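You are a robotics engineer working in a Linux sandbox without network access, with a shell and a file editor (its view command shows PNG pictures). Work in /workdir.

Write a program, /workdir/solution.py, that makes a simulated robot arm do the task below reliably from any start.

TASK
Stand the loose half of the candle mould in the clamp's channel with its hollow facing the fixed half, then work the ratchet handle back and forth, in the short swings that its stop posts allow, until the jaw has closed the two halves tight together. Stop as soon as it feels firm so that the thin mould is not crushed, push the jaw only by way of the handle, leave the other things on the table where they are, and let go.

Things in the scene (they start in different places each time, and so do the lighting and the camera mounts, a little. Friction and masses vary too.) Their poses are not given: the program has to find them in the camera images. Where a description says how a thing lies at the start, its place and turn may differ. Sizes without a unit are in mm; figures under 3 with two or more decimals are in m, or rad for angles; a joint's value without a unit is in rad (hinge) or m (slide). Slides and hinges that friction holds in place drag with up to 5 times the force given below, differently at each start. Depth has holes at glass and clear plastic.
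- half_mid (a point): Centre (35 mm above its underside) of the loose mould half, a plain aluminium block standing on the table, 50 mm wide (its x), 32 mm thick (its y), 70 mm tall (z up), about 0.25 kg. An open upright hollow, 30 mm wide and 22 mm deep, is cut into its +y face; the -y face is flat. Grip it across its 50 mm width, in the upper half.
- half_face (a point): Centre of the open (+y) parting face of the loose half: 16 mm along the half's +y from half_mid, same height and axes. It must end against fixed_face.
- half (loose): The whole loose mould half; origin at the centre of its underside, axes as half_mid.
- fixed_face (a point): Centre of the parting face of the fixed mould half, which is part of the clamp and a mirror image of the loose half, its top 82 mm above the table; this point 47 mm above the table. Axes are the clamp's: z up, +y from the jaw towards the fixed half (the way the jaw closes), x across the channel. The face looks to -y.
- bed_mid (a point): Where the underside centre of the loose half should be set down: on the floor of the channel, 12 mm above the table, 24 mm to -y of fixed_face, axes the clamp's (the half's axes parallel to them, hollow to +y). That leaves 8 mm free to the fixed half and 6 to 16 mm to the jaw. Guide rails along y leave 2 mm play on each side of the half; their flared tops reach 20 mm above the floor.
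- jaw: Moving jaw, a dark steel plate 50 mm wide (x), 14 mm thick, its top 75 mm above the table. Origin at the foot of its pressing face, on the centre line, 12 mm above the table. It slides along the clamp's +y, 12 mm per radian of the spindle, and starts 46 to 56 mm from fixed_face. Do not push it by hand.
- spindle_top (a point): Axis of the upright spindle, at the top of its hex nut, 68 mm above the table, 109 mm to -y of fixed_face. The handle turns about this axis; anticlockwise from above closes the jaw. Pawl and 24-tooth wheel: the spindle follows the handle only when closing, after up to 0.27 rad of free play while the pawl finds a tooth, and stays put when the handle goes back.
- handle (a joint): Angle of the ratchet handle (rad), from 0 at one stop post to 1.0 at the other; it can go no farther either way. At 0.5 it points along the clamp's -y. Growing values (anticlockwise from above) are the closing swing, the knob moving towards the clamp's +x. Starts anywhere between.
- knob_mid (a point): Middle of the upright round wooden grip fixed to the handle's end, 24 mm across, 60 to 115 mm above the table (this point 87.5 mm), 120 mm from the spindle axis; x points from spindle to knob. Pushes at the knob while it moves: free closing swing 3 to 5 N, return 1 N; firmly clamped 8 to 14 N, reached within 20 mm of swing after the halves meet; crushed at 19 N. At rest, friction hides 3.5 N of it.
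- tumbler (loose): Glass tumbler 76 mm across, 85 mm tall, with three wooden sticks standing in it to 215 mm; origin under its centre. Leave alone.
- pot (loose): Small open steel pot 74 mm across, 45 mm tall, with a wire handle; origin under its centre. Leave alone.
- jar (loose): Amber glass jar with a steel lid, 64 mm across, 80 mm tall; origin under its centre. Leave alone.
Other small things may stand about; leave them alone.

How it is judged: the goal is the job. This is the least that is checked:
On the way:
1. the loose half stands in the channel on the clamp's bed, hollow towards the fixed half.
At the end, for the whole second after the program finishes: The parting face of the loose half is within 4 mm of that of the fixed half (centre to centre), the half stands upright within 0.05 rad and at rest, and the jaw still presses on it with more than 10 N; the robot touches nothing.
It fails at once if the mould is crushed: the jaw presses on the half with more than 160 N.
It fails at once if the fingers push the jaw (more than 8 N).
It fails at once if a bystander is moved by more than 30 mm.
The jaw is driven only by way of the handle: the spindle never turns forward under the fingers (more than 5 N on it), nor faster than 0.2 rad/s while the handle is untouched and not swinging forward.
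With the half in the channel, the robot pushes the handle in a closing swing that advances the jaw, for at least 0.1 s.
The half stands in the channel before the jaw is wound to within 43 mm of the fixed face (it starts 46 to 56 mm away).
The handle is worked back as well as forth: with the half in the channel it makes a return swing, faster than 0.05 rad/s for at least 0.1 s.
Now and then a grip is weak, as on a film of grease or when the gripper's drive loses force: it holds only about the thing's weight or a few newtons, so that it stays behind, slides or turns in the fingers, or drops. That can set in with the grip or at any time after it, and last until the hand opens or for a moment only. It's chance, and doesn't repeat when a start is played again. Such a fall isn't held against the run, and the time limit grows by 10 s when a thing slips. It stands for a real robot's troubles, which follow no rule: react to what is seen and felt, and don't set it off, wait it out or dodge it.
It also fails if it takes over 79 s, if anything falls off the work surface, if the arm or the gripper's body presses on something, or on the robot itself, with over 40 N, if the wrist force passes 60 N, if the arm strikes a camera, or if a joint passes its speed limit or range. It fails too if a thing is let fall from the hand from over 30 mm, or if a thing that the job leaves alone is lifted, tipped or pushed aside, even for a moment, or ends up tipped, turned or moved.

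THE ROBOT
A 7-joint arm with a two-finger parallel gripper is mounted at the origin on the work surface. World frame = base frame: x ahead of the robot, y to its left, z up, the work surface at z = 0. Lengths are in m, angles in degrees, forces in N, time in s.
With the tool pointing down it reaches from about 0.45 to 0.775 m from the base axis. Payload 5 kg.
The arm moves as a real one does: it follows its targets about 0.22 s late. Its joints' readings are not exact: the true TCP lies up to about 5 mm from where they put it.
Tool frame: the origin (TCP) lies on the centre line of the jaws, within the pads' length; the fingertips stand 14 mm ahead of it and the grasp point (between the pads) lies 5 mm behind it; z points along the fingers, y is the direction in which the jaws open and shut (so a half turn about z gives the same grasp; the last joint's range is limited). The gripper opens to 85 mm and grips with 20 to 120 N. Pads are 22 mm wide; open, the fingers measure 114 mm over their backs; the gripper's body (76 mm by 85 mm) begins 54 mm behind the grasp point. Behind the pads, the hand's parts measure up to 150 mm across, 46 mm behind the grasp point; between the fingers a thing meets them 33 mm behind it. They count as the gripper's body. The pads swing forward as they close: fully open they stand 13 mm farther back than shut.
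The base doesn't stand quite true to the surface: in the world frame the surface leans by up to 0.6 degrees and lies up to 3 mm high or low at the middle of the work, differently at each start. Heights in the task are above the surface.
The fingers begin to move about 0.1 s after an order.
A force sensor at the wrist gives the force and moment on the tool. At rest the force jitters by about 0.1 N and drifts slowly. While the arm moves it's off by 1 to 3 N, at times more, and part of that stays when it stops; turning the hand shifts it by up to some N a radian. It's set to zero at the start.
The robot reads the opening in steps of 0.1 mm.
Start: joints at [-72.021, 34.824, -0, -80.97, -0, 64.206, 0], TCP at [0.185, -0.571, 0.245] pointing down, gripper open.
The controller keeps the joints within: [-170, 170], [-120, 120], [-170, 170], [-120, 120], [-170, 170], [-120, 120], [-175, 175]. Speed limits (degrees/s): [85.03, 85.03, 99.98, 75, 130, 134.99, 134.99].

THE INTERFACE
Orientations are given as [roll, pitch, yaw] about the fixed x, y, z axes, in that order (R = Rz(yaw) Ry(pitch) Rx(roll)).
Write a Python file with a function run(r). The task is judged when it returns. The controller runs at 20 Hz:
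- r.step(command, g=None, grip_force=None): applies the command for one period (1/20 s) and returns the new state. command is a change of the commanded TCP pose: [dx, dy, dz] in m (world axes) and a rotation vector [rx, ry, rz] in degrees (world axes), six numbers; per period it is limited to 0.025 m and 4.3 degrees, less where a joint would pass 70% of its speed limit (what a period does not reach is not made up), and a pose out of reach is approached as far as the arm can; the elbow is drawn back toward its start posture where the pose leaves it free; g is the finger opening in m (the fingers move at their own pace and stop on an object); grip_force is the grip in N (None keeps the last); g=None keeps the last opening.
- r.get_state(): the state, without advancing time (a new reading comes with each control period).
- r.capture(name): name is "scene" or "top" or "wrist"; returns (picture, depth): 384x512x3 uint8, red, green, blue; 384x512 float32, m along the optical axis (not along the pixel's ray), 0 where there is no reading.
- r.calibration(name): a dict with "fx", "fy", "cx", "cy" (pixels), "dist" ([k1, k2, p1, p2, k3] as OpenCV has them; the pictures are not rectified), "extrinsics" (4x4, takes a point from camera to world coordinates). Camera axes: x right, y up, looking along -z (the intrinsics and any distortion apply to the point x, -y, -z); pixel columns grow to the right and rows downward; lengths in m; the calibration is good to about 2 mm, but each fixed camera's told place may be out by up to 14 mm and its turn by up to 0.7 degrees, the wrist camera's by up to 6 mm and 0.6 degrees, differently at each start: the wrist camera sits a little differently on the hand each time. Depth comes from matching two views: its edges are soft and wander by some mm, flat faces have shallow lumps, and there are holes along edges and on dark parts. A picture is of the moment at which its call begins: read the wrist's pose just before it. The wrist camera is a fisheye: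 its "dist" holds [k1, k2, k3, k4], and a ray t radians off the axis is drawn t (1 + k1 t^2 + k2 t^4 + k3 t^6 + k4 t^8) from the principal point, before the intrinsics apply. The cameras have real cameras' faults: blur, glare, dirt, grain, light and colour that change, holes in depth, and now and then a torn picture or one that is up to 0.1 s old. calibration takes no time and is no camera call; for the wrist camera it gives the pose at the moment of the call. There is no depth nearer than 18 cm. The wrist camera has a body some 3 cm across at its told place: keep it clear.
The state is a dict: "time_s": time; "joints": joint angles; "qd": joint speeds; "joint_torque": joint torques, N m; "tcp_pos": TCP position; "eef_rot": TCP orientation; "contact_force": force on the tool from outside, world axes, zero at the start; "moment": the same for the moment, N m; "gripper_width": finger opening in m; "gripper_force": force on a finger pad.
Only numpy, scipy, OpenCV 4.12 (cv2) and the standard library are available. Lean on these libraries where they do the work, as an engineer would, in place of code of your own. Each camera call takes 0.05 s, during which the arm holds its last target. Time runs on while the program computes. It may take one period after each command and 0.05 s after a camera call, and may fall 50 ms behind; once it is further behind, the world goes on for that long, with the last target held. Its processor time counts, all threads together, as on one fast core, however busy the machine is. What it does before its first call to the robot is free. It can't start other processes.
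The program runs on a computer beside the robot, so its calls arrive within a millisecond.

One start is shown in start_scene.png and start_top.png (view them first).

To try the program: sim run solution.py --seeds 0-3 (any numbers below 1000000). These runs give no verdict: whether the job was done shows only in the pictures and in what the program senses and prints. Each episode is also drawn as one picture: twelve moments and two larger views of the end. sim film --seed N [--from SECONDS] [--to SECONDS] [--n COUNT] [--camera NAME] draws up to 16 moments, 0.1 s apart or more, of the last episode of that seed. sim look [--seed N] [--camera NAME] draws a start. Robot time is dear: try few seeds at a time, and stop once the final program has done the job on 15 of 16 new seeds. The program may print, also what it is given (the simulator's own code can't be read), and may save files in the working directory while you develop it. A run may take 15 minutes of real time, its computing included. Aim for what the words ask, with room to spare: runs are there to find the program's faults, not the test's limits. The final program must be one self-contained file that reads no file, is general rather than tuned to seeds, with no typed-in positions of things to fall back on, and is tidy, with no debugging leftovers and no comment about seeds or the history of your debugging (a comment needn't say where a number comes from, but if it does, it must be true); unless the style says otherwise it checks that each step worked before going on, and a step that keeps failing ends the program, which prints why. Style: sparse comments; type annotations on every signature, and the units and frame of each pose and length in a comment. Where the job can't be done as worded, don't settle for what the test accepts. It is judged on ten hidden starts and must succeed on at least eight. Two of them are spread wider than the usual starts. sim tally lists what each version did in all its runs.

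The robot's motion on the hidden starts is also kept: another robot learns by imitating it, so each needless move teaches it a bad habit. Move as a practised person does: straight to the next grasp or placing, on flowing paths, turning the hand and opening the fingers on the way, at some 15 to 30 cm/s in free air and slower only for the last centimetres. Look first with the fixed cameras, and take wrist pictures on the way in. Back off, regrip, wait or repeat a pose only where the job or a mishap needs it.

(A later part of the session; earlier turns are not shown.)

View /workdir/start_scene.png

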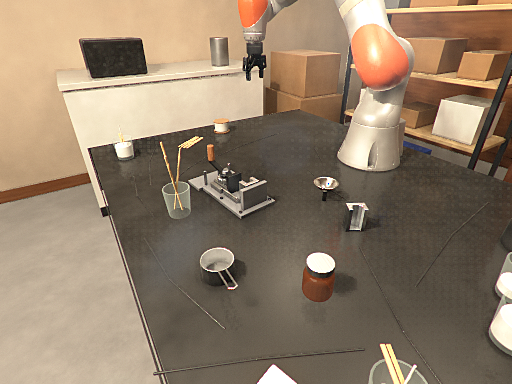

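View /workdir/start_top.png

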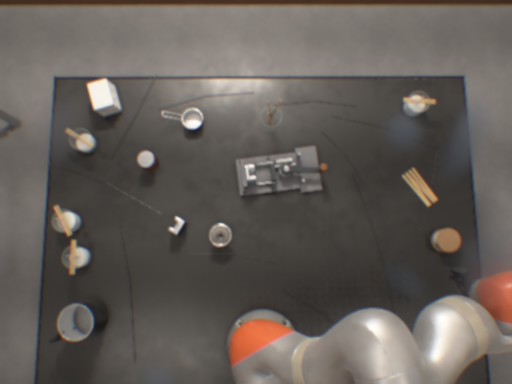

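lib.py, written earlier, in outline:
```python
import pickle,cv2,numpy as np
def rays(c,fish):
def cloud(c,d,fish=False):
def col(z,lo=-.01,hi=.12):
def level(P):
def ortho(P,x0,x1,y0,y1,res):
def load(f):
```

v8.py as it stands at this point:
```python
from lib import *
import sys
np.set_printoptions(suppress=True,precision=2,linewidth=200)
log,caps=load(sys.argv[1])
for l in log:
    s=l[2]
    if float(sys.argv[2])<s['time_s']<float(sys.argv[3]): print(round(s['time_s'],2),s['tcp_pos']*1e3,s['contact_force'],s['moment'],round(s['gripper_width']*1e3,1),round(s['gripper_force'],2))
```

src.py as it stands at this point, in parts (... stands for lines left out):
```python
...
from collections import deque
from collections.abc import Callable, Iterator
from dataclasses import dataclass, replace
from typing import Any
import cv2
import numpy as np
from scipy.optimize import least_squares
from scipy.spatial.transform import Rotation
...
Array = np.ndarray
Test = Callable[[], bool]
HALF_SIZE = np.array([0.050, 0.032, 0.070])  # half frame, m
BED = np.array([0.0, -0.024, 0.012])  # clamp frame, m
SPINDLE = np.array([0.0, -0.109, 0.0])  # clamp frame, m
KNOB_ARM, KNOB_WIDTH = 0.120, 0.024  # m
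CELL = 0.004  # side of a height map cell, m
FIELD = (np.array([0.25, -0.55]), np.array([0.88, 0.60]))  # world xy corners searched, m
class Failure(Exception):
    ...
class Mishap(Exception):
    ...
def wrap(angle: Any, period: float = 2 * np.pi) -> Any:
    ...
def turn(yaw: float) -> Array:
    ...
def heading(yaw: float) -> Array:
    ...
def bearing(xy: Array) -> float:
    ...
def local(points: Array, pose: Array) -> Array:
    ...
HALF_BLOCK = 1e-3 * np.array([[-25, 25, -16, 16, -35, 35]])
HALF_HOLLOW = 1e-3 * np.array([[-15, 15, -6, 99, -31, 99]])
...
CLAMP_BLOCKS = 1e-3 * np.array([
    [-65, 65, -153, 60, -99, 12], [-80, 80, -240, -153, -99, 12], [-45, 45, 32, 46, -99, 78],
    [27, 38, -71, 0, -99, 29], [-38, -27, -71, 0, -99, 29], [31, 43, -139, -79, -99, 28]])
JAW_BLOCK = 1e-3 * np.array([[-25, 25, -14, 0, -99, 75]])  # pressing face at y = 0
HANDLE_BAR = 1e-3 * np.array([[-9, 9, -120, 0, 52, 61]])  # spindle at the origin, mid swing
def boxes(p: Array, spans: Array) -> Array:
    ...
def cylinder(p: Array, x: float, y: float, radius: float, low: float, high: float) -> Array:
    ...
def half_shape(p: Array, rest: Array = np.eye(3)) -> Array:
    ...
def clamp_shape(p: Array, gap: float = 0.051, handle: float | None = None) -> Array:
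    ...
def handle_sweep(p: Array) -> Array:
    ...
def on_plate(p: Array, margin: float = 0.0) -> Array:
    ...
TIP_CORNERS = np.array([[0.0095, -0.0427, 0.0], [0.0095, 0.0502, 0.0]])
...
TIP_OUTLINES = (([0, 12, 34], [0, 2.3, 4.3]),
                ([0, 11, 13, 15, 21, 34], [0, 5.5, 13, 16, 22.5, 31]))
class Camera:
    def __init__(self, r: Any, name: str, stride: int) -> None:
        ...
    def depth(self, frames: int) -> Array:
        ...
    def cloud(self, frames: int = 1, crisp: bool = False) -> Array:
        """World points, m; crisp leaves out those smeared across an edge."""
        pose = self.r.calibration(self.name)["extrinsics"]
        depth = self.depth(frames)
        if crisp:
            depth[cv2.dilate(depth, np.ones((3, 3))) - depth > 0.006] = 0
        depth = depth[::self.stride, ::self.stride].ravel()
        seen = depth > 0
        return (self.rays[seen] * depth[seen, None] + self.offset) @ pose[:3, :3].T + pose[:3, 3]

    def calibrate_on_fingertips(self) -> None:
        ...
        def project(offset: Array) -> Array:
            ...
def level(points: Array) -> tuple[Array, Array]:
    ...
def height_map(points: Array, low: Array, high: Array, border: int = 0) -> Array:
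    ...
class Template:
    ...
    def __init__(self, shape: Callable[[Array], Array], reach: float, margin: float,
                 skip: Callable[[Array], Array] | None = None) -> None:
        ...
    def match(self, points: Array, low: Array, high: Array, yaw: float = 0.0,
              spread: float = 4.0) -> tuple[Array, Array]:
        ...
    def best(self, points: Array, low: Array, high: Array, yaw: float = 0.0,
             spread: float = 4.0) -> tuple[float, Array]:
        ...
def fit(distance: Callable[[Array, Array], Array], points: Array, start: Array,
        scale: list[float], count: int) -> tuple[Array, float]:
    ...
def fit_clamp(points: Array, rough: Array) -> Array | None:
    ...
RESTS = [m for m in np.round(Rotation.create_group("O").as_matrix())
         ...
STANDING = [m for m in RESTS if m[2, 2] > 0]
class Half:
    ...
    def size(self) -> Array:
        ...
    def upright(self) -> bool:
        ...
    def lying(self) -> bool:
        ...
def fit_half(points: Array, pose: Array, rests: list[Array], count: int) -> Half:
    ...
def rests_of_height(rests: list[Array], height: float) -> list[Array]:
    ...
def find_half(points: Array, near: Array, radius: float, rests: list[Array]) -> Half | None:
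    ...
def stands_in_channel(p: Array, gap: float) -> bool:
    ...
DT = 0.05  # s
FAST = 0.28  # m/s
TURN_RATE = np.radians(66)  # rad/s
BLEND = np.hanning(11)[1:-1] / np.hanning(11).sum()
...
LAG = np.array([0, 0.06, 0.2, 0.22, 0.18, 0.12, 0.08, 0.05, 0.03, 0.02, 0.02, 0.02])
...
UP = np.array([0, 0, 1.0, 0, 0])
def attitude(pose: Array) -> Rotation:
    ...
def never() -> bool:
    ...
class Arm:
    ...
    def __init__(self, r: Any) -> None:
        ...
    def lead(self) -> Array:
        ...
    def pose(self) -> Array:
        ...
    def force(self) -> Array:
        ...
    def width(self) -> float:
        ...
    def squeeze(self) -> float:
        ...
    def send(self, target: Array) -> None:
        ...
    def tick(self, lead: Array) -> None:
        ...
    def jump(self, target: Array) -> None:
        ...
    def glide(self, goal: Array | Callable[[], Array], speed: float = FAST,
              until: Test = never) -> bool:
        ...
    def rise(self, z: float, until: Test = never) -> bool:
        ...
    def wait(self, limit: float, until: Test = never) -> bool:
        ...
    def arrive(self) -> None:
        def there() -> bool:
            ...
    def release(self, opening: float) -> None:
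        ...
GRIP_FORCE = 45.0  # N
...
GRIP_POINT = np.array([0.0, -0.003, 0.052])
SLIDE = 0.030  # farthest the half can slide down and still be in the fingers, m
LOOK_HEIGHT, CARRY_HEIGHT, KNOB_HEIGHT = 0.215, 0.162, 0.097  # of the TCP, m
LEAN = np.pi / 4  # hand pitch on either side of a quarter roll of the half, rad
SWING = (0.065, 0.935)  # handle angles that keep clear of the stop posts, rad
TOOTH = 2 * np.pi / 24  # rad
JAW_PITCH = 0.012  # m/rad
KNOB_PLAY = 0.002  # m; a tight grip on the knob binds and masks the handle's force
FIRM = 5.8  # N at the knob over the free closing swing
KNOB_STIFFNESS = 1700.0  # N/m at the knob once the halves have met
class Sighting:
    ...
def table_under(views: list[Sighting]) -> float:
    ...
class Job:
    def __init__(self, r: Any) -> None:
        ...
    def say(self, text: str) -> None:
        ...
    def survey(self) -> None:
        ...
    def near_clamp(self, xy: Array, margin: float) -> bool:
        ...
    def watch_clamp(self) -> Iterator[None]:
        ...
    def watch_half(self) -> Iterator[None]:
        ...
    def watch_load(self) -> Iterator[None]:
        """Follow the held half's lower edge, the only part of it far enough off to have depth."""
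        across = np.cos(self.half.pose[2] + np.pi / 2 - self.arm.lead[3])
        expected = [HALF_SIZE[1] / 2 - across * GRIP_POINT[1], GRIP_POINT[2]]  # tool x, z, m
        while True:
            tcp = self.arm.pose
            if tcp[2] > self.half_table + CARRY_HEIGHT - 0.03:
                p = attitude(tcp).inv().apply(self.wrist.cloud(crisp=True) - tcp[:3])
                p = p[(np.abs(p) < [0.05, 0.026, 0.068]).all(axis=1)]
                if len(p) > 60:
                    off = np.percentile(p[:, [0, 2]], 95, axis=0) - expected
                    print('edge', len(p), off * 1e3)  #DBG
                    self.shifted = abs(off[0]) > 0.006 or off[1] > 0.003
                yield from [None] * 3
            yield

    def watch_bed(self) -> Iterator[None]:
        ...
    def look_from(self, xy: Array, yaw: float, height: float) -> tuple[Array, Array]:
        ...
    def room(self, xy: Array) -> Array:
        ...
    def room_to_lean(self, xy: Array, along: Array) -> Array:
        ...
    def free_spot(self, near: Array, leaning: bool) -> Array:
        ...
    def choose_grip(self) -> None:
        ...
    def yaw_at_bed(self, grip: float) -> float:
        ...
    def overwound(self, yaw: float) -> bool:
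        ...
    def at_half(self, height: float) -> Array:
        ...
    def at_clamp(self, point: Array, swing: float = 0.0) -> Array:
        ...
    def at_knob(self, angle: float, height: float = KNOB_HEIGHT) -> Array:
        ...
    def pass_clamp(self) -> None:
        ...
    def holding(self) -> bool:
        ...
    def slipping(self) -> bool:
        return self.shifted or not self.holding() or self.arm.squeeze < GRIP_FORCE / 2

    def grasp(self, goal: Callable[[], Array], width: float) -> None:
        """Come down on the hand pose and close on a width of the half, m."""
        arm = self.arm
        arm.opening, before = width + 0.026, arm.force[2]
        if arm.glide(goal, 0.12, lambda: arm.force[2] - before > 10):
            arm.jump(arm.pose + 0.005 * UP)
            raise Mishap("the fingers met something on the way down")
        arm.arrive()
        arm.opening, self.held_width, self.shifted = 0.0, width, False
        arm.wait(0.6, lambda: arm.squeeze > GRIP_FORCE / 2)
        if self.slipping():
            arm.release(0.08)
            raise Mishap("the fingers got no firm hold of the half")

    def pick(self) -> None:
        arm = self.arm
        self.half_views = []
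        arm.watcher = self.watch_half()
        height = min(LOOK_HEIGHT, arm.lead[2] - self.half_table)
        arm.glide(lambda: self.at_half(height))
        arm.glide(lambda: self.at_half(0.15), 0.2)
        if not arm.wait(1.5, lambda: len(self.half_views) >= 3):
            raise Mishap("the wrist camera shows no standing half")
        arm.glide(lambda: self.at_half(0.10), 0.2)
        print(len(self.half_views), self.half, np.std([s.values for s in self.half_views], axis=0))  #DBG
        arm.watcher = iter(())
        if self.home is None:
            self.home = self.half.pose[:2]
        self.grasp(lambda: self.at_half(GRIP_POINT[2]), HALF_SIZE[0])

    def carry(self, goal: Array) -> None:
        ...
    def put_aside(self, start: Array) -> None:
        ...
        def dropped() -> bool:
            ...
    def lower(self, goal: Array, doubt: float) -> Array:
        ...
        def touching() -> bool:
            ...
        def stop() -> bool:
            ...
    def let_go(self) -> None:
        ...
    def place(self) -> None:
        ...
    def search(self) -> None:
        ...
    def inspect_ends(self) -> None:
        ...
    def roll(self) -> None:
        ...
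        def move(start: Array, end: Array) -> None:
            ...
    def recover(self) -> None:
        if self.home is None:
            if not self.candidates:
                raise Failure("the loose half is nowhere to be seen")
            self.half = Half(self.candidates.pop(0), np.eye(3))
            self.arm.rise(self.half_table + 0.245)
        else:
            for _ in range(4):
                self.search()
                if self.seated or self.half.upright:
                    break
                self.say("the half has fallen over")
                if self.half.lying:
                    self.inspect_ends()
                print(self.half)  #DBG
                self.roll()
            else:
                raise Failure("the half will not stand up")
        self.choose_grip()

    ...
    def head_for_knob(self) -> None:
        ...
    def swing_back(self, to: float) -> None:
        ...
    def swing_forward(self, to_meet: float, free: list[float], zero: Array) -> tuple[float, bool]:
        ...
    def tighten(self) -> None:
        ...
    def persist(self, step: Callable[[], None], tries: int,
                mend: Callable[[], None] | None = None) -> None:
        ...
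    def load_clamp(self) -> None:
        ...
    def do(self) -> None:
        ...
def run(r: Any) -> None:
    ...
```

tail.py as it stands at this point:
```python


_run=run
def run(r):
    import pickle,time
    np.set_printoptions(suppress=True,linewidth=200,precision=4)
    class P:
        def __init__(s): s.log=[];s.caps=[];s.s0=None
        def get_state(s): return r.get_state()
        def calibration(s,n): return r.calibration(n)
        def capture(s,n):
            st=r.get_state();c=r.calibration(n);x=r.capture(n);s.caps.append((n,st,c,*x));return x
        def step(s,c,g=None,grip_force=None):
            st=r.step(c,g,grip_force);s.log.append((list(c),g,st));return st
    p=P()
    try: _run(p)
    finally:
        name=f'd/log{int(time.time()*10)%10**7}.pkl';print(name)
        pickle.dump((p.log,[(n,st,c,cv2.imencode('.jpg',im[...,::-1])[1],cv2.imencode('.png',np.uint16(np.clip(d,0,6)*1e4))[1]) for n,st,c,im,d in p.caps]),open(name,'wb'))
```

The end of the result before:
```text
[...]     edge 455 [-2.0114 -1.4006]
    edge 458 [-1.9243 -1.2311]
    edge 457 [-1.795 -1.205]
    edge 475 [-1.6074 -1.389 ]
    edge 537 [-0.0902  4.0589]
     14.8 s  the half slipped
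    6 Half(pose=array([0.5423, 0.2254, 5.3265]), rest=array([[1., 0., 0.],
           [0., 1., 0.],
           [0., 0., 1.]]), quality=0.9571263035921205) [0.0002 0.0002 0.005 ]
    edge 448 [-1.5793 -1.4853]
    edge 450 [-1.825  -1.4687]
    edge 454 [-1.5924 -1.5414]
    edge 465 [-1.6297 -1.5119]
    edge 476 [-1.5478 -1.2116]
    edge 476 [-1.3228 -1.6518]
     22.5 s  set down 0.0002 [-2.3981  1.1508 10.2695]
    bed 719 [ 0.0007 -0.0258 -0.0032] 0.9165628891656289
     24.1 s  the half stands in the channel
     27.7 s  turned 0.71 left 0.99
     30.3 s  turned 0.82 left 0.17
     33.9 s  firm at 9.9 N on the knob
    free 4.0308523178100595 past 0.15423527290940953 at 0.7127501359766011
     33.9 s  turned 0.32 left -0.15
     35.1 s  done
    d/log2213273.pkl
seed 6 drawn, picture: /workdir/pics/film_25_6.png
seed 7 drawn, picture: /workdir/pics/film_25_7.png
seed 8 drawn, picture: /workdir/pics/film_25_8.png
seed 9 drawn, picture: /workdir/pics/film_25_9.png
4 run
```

```bash
cd /workdir; cat > t3.py <<'E'
from src import *
from lib import load
import glob
np.set_printoptions(suppress=True,precision=1,linewidth=200)
class F:
    def __init__(s,c): s.c=c;s.i=0
    def get_state(s): return s.c[s.i][1]
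    def calibration(s,n): return s.c[s.i][2]
    def capture(s,n): s.i+=1;return s.c[s.i-1][3:]
for f in sorted(glob.glob('d/log*')):
    log,caps=load(f);r=F(caps);w=Camera(r,'wrist',2);w.calibrate_on_fingertips();print(f)
    for i,c in enumerate(caps):
        st=c[1]
        if c[0]=='wrist' and st['gripper_force']>20:
            d=c[4].copy();k=np.ones((3,3));d[cv2.dilate(d,k)-cv2.erode(np.where(d>0,d,9).astype(np.float32),k)>.008]=0
            caps[i]=c[:4]+(d,);r.i=i
            p=Rotation.from_euler('xyz',st['eef_rot'],degrees=True).inv().apply(w.cloud()-st['tcp_pos'])
            p=p[(np.abs(p)<[.05,.026,.068]).all(1)]*1e3
            print(len(p),np.percentile(p[:,0],[50,90]),np.percentile(p[:,2],[50,80,95]),(p[:,2]>55).sum(),(p[:,2]>58).sum())
E
python3 t3.py
```

```text
d/log2213066.pkl
413 [ 8.1 15.9] [48.1 48.9 49.6] 0 0
417 [ 8.4 16.1] [48.1 48.8 49.4] 0 0
414 [ 8.6 16.1] [48.2 48.8 49.4] 1 0
412 [ 8.1 16. ] [48.1 48.9 49.6] 0 0
400 [ 8.  16.1] [48.2 48.8 49.4] 0 0
419 [ 8.7 16.1] [48.1 48.8 49.6] 1 0
d/log2213182.pkl
154 [13.7 14.2] [43.3 46.7 48.8] 1 0
154 [13.8 14.4] [42.9 46.4 48.4] 0 0
155 [13.9 14.5] [43.  46.1 48.3] 0 0
178 [13.2 13.7] [43.3 46.4 48.9] 0 0
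178 [13.1 13.7] [43.3 46.9 49.6] 1 0
179 [13.1 13.7] [43.3 46.6 48.3] 1 0
181 [13.  13.6] [42.8 46.6 49.4] 2 0
200 [13.  13.7] [43.9 47.8 49.9] 4 0
d/log2213273.pkl
448 [ 7.4 16. ] [49.  49.7 50.4] 1 0
457 [ 7.5 16.2] [49.2 49.9 50.7] 3 0
450 [ 7.3 16. ] [49.1 49.8 50.6] 1 0
467 [ 7.3 16.6] [49.2 49.9 50.4] 0 0
534 [ 8.5 18.5] [54.3 55.3 56. ] 154 2
444 [ 7.6 16.7] [48.9 49.6 50.4] 0 0
446 [ 7.3 16.2] [49.  49.7 50.3] 1 0
450 [ 7.3 16.3] [48.9 49.8 50.4] 0 0
461 [ 7.5 16.4] [48.9 49.7 50.4] 1 0
471 [ 7.8 16.6] [49.  49.8 50.7] 4 1
474 [ 8.3 16.9] [49.  49.7 50.3] 1 1
d/log2213340.pkl
130 [13.2 13.5] [44.2 46.6 48.3] 0 0
133 [13.3 13.8] [43.7 46.5 48.6] 0 0
134 [13.3 13.8] [43.7 46.7 48.3] 0 0
121 [13.3 13.8] [43.6 46.6 48.6] 1 0
117 [13.4 13.8] [43.8 46.7 51.1] 1 0
122 [13.3 13.8] [44.1 47.1 49.1] 0 0
117 [13.4 13.8] [43.7 46.2 48.3] 1 0
140 [13.2 13.7] [44.  46.9 52.4] 0 0
139 [13.3 13.8] [43.9 46.8 49.1] 0 0
150 [13.3 13.9] [44.  47.  49.6] 0 0
```

```bash
cd /workdir; sed -i 's/print(len(p),np.perc.*/print(len(p),np.sort(p[:,[0,2]],0)[-25],end="; ")/' t3.py; python3 t3.py; python3 v8.py d/log2213273.pkl 8.2 10.5
```

```text
d/log2213066.pkl
413 [16.6 49.5]; 417 [16.9 49.4]; 414 [16.9 49.3]; 412 [16.7 49.5]; 400 [16.8 49.4]; 419 [17.  49.5]; d/log2213182.pkl
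154 [14.1 47.2]; 154 [14.4 46.9]; 155 [14.3 46.6]; 178 [13.6 47.6]; 178 [13.6 47.3]; 179 [13.6 47.4]; 181 [13.6 47.4]; 200 [13.6 48.9]; d/log2213273.pkl
448 [17.  50.4]; 457 [17.1 50.7]; 450 [17.2 50.5]; 467 [17.4 50.4]; 534 [19. 56.]; 444 [17.4 50.3]; 446 [17.2 50.3]; 450 [17.4 50.3]; 461 [17.3 50.4]; 471 [17.4 50.7]; 474 [17.7 50.3]; d/log2213340.pkl
130 [13.4 46.7]; 133 [13.6 46.7]; 134 [13.6 46.9]; 121 [13.6 46.6]; 117 [13.6 46.5]; 122 [13.6 47.2]; 117 [13.7 46.2]; 140 [13.6 47.1]; 139 [13.6 47.1]; 150 [13.8 47.3]; 8.21 [534.72 392.43 154.45] [ 0.4   1.32 -2.4 ] [ 0.09 -0.01 -0.01] 49.4 46.73
8.26 [534.74 387.91 157.64] [ 0.55  1.56 -2.18] [ 0.15 -0.01 -0.01] 49.4 46.72
8.31 [534.83 381.54 159.86] [-0.12  1.92 -1.91] [ 0.13  0.   -0.01] 49.4 46.73
8.41 [535.33 364.72 162.31] [-0.55 -0.98 -3.84] [-0.13 -0.03  0.  ] 49.4 46.75
8.46 [535.52 356.86 162.94] [-0.49  0.62 -3.88] [ 0.03 -0.01 -0.  ] 49.4 46.75
8.51 [535.62 348.77 163.34] [-0.83  1.84 -2.68] [ 0.09 -0.01 -0.01] 49.4 46.75
8.56 [535.8  339.65 163.57] [-0.56  1.26 -2.83] [ 0.07 -0.02 -0.01] 49.4 46.76
8.66 [536.3  319.51 163.81] [ 0.35 -1.18 -3.75] [-0.16 -0.03  0.  ] 49.4 46.77
8.71 [536.45 310.8  163.88] [-0.63  1.19 -3.1 ] [ 0.01 -0.02 -0.01] 49.4 46.77
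8.76 [536.53 302.17 163.93] [-1.1   1.98 -3.41] [ 0.07 -0.01 -0.01] 49.4 46.77
8.81 [536.67 292.72 163.94] [-0.44  1.49 -3.9 ] [ 0.18  0.1  -0.17] 49.2 49.65
8.91 [537.12 272.24 163.95] [ 0.88 -1.62 -3.26] [-0.17 -0.03  0.  ] 49.6 30.67
8.96 [537.25 263.45 163.98] [-1.02  0.99 -3.65] [-0.   -0.   -0.01] 49.6 24.38
9.01 [537.33 254.77 163.98] [-1.68  0.9  -4.29] [-0.03  0.18 -0.01] 49.0 54.42
9.06 [537.47 245.28 163.98] [-1.14  1.11 -4.28] [ 0.07 -0.   -0.01] 49.0 54.42
9.16 [537.9  224.78 163.97] [-0.24 -0.7  -3.56] [-0.16 -0.02 -0.  ] 49.0 54.41
9.21 [538.02 217.25 163.96] [-0.35 -4.91 -2.99] [-0.42 -0.03  0.01] 49.0 54.4
9.26 [538.07 214.79 163.99] [-0.34 -3.53 -3.48] [-0.3  -0.04  0.01] 49.0 54.4
9.31 [537.91 215.92 163.97] [-0.82 -0.11 -3.91] [-0.05 -0.02 -0.01] 49.0 54.4
9.36 [537.76 217.88 163.96] [-0.6   1.13 -3.83] [ 0.04 -0.02 -0.01] 49.0 54.4
9.41 [537.67 219.52 163.93] [-0.59  0.99 -3.56] [ 0.04 -0.01 -0.01] 49.0 54.4
9.46 [537.61 220.69 163.86] [-0.74  0.63 -3.35] [ 0.04 -0.01 -0.01] 49.0 54.4
9.51 [537.6  221.48 163.63] [-0.65  0.27 -3.2 ] [ 0.03 -0.01 -0.01] 49.0 54.4
9.56 [537.59 222.   163.06] [-0.51  0.18 -2.85] [ 0.02 -0.01  0.  ] 49.0 54.4
9.61 [537.6  222.33 161.89] [-1.12  0.57 -2.38] [ 0.01 -0.02 -0.01] 49.0 54.4
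9.66 [537.63 222.56 159.93] [-0.59  0.38 -2.28] [ 0.01 -0.01 -0.  ] 49.0 54.4
9.71 [537.65 222.71 157.04] [-0.61  0.22 -2.32] [ 0.01 -0.02 -0.01] 49.0 54.4
9.76 [537.67 222.81 153.23] [-0.74  0.44 -2.11] [ 0.01 -0.01 -0.01] 49.0 54.4
9.81 [537.68 222.87 148.62] [-0.43  0.06 -2.69] [ 0.01 -0.01 -0.01] 49.0 54.4
9.86 [537.68 222.91 143.44] [-0.16 -0.39 -2.22] [ 0.01 -0.   -0.  ] 49.0 54.4
9.91 [537.67 222.92 138.01] [-0.17  0.16 -2.96] [ 0.01 -0.02 -0.01] 49.0 54.4
9.96 [537.65 222.93 132.6 ] [-0.18  0.39 -3.74] [ 0.01 -0.02 -0.01] 49.0 54.4
10.01 [537.62 222.92 127.47] [-0.75  0.92 -4.23] [ 0.   -0.01 -0.  ] 49.0 54.4
10.06 [537.59 222.92 122.81] [-0.82  0.64 -3.56] [ 0.   -0.02 -0.01] 49.0 54.4
10.11 [537.56 222.91 118.72] [-0.9   0.3  -3.59] [ 0.01 -0.01 -0.  ] 49.0 54.4
10.16 [537.54 222.9  115.19] [-0.91  0.48 -3.39] [ 0.   -0.01 -0.01] 49.0 54.4
10.21 [537.54 222.9  112.13] [-0.71  0.69 -3.4 ] [ 0.01 -0.02 -0.  ] 49.0 54.4
10.26 [537.53 222.89 109.43] [-0.42  0.67 -3.64] [ 0.   -0.02 -0.01] 49.0 54.4
10.31 [537.54 222.89 106.98] [-0.38  0.21 -3.61] [ 0.   -0.02 -0.01] 49.0 54.4
10.36 [537.54 222.89 104.7 ] [-0.26  0.45 -3.87] [ 0.   -0.02 -0.01] 49.0 54.4
10.41 [537.54 222.89 102.52] [-0.29  0.47 -3.53] [ 0.01 -0.02 -0.01] 49.0 54.4
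10.46 [537.54 222.89 100.41] [-0.52  0.68 -3.51] [ 0.01 -0.01 -0.01] 49.0 54.4
```

```bash
cd /workdir; python3 - <<'E'
s=open('src.py').read()
s=s.replace('''            depth[cv2.dilate(depth, np.ones((3, 3))) - depth > 0.006] = 0
''','''            nearest = cv2.erode(np.where(depth > 0, depth, np.inf), np.ones((3, 3)))
            depth[cv2.dilate(depth, np.ones((3, 3))) - nearest > 0.008] = 0
''')
s=s.replace('''off = np.percentile(p[:, [0, 2]], 95, axis=0) - expected
                    print('edge', len(p), off * 1e3)  #DBG
                    self.shifted = abs(off[0]) > 0.006 or off[1] > 0.003''','''off = np.sort(p[:, [0, 2]], axis=0)[-25] - expected
                    print('edge', len(p), (off * 1e3).round(1), end='; ')  #DBG
                    self.shifted |= abs(off[0]) > 0.006 or off[1] > 0.001''')
s=s.replace("self.arm.squeeze < GRIP_FORCE / 2","self.arm.squeeze < 0.8 * GRIP_FORCE").replace("arm.squeeze > GRIP_FORCE / 2","arm.squeeze > 0.9 * GRIP_FORCE")
s=s.replace("print(len(self.half_views), self.half,","print(len(self.half_views), self.half.pose, round(self.half.quality, 2),").replace("print(self.half)  #DBG","print(self.half.pose, self.half.rest.ravel(), self.half.quality)  #DBG")
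open('src.py','w').write(s)
t=open('tail.py').read()
t=t.replace("s.s0=None","s.s0=None;s.n=0").replace("            st=r.step(c,g,grip_force);","""            q=r.get_state()
            if s.s0 is None and q['gripper_force']>30: s.s0=q['tcp_pos']
            if s.s0 is not None and s.n<5 and (s.n or np.linalg.norm(q['tcp_pos'][:2]-s.s0[:2])>DROP): s.n+=1;g=.056
            st=r.step(c,g,grip_force);""")
open('tail.py','w').write(t)
E
mk(){ (cat src.py tail.py; echo "DROP=$1") > dev.py; }; declare -f mk > mk.sh; rm d/log*; mk 0.03; sim run dev.py --seeds 10-13
```

```text
seed 10: ran (75.45 s, 0.5 s of it while the program computed)
  peaks (forces smoothed over 0.04 s; joint_speed as a share of its limit): {'wrist_N': 15.53, 'joint_speed': 0.7}
  printed:
    [1.9455 3.2382 4.8912] 0.1061907410621643 [0.29 0.53 0.19 1.57 1.01 0.77 0.2  1.4 ]
    6 [0.0006 0.0044 0.0088 0.0006 0.0055]
      3.4 s  clamp at [ 0.503 -0.062 -0.175], gap 0.0532 m, handle 0.88 rad
    7 [0.5259 0.1833 1.5797] 0.98 [0.0001 0.0003 0.009 ]
      6.4 s  the half stayed behind
    6 [0.5255 0.1836 1.575 ] 0.98 [0.0002 0.0005 0.0112]
    edge 230 [-0.2 -4.3]; edge 131 [-0.2 -6.3]; edge 270 [-0.3  0.3];  11.2 s  the half slipped
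     11.9 s  the half has fallen over
    [0.57   0.1453 0.8318] [0. 0. 1. 1. 0. 0. 0. 1. 0.] 0.9617912900575185
     28.6 s  the half stayed behind
     30.1 s  the half has fallen over
    [0.5711 0.1452 1.8026] [0. 0. 1. 1. 0. 0. 0. 1. 0.] 0.9578989574979951
    6 [0.5707 0.1528 3.3862] 0.95 [0.0002 0.0001 0.0064]
    edge 500 [ 0.3 -1. ]; edge 501 [ 0.3 -1.1]; edge 480 [-0.  -0.8]; edge 509 [ 0.2 -1.1]; edge 514 [ 0.5 -0.9]; edge 499 [ 0.3 -1.1]; edge 498 [ 0.2 -0.9]; edge 513 [ 0.3 -1.1]; edge 482 [ 0.1 -1. ]; edge 486 [ 0.4 -1.2]; edge 508 [ 0.4 -1.1]; edge 526 [ 0.5 -0.9]; edge 523 [ 0.5 -1.1];  62.0 s  set down 0.0015 [-0.5228 -0.3981  8.1699]
    bed 681 [ 0.0006 -0.0251  0.0054] 0.9526774595267746
     63.5 s  the half stands in the channel
     67.3 s  turned 0.75 left 1.02
     69.9 s  turned 0.79 left 0.23
     72.8 s  firm at 10.0 N on the knob
    free 3.9023758471012124 past 0.06992863884963296 at 0.7035243307843404
     72.8 s  turned 0.30 left -0.07
     73.9 s  done
    d/log2214861.pkl
seed 11: ran (70.72 s, 0.47 s of it while the program computed)
  peaks (forces smoothed over 0.04 s; joint_speed as a share of its limit): {'wrist_N': 14.83, 'joint_speed': 0.69}
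  printed:
    [-3.6079  4.3649  4.0205] 0.13433074951171875 [ 0.31  0.51  0.39 -2.79  1.11  0.77  0.16 -1.05]
    5 [0.0003 0.0002 0.0022 0.0005 0.0082]
      3.5 s  clamp at [ 0.511 -0.033 -0.239], gap 0.0471 m, handle 0.21 rad
    7 [0.5308 0.3903 3.4225] 0.96 [0.0004 0.0002 0.0062]
    edge 459 [ 0.1 -2.5]; edge 480 [ 0.2 -2.5]; edge 501 [-0.1  4.2];   8.5 s  the half slipped
      9.2 s  the half has fallen over
    [0.5796 0.3577 0.5762] [ 0.  0.  1.  0.  1.  0. -1.  0.  0.] 0.9994756161510225
     26.6 s  the half stayed behind
     28.1 s  the half has fallen over
    [0.5691 0.3593 2.0998] [ 0.  0.  1.  0. -1.  0.  1.  0.  0.] 0.9956875898418783
    19 [0.5627 0.3705 5.2931] 0.97 [0.0005 0.0006 0.0134]
    edge 490 [-0.6 -1.6]; edge 522 [-0.6 -1.6]; edge 502 [-0.6 -1.6]; edge 506 [-0.4 -1.6]; edge 492 [-0.9 -1.6]; edge 502 [-0.8 -1.6]; edge 514 [-0.4 -1.4]; edge 512 [-0.4 -1.6]; edge 538 [-0.3 -1.2];  60.6 s  set down 0.0018 [-2.7502  0.8593 11.6832]
    bed 666 [ 0.0009 -0.0237 -0.0122] 0.9539227895392279
     62.1 s  the half stands in the channel
     64.6 s  turned 0.72 left 0.54
     68.1 s  firm at 10.8 N on the knob
    free 4.52243059873581 past 0.07378485110590116 at 0.7296387999445766
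     68.1 s  turned 0.61 left -0.07
     69.2 s  done
    d/log2214746.pkl
seed 12: ran (56.37 s, 0.47 s of it while the program computed)
  peaks (forces smoothed over 0.04 s; joint_speed as a share of its limit): {'wrist_N': 16.81, 'joint_speed': 0.7}
  printed:
    [-1.7014 -0.4272 -3.6705] 0.11472505331039429 [0.42 0.42 0.32 0.52 1.08 0.76 0.15 0.87]
    6 [0.0002 0.0003 0.0025 0.0003 0.0046]
      3.8 s  clamp at [ 0.596 -0.015 -0.168], gap 0.0495 m, handle 1.00 rad
    6 [0.4155 0.3046 0.5872] 0.98 [0.0007 0.0003 0.0065]
    edge 83 [ 0.2 -5.2]; edge 82 [ 0.2 -5.2];   8.4 s  the half slipped
      9.2 s  the half has fallen over
    [0.3952 0.1741 0.6157] [ 0. -0. -1.  0.  1. -0.  1.  0.  0.] 1.0
    19 [0.4496 0.2371 2.0942] 0.98 [0.0003 0.0007 0.013 ]
     34.7 s  the half stayed behind
    5 [0.4495 0.2373 2.0951] 0.98 [0.0002 0.0003 0.0056]
    edge 114 [-0.4 -3.6]; edge 73 [-0.5 -4.2]; edge 63 [-0.7 -5.6]; edge 109 [-0.5 -3.9]; edge 111 [-0.5 -4. ]; edge 105 [-0.6 -3.9]; edge 120 [-0.5 -3.3]; edge 113 [-0.5 -3.8]; edge 129 [-0.5 -2.3]; edge 111 [-0.4 -3.8]; edge 103 [-0.5 -3.5];  43.5 s  set down 0.0012 [-1.6775  0.5962  4.8904]
    bed 694 [-0.0001 -0.0243  0.0106] 0.9701120797011208
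     45.0 s  the half stands in the channel
     48.9 s  turned 0.71 left 0.75
     52.2 s  turned 0.81 left -0.06
     53.7 s  firm at 10.1 N on the knob
    free 3.724892958998681 past 0.10295933093026177 at 0.7065142412819887
     53.7 s  turned 0.04 left -0.10
     54.8 s  done
    d/log2214815.pkl
seed 13: ran (45.4 s, 0.4 s of it while the program computed)
  peaks (forces smoothed over 0.04 s; joint_speed as a share of its limit): {'wrist_N': 16.6, 'joint_speed': 0.7}
  printed:
    [-5.1006  1.1692 -1.9104] 0.13745886087417603 [ 0.19  0.58  0.23 -2.79  1.14  0.75  0.16 -0.87]
    6 [0.0003 0.0004 0.0024 0.0004 0.0099]
      3.6 s  clamp at [ 0.587 -0.061 -0.126], gap 0.0526 m, handle 0.79 rad
    7 [0.5639 0.2098 3.5146] 0.95 [0.0005 0.0038 0.0089]
    edge 462 [-1.  -1.4]; edge 459 [-1.7 -1.5]; edge 440 [-3.2 -1.3];   8.2 s  the half slipped
      8.9 s  the half has fallen over
    [0.5374 0.1995 2.4103] [0. 0. 1. 1. 0. 0. 0. 1. 0.] 0.9576636613092905
    6 [0.5338 0.2071 3.4913] 0.96 [0.0004 0.0003 0.0054]
    edge 474 [-0.6 -0.3]; edge 451 [-2.2 -0.3]; edge 460 [-0.9 -0.5]; edge 448 [-2.1 -0.3]; edge 476 [-0.4 -0.4]; edge 464 [-1.4 -0.4]; edge 478 [-0.6 -0.2]; edge 494 [-0.3 -0.3]; edge 493 [-0.5 -0.3]; edge 482 [-0.3 -0.4]; edge 500 [-0.1 -0.3]; edge 484 [-0.4 -0.3];  31.8 s  set down 0.0019 [-0.0023 -0.3066  3.6539]
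    bed 706 [ 0.0006 -0.0248  0.0055] 0.9327521793275217
     33.3 s  the half stands in the channel
     37.0 s  turned 0.71 left 1.01
     39.6 s  turned 0.82 left 0.19
     42.8 s  firm at 10.5 N on the knob
    free 4.652415812015534 past 0.1380116902357182 at 0.7255070094154323
     42.8 s  turned 0.33 left -0.14
     43.9 s  done
    d/log2214445.pkl
seed 10 drawn, picture: /workdir/pics/film_29_10.png
seed 11 drawn, picture: /workdir/pics/film_29_11.png
seed 12 drawn, picture: /workdir/pics/film_29_12.png
seed 13 drawn, picture: /workdir/pics/film_29_13.png
4 run
```

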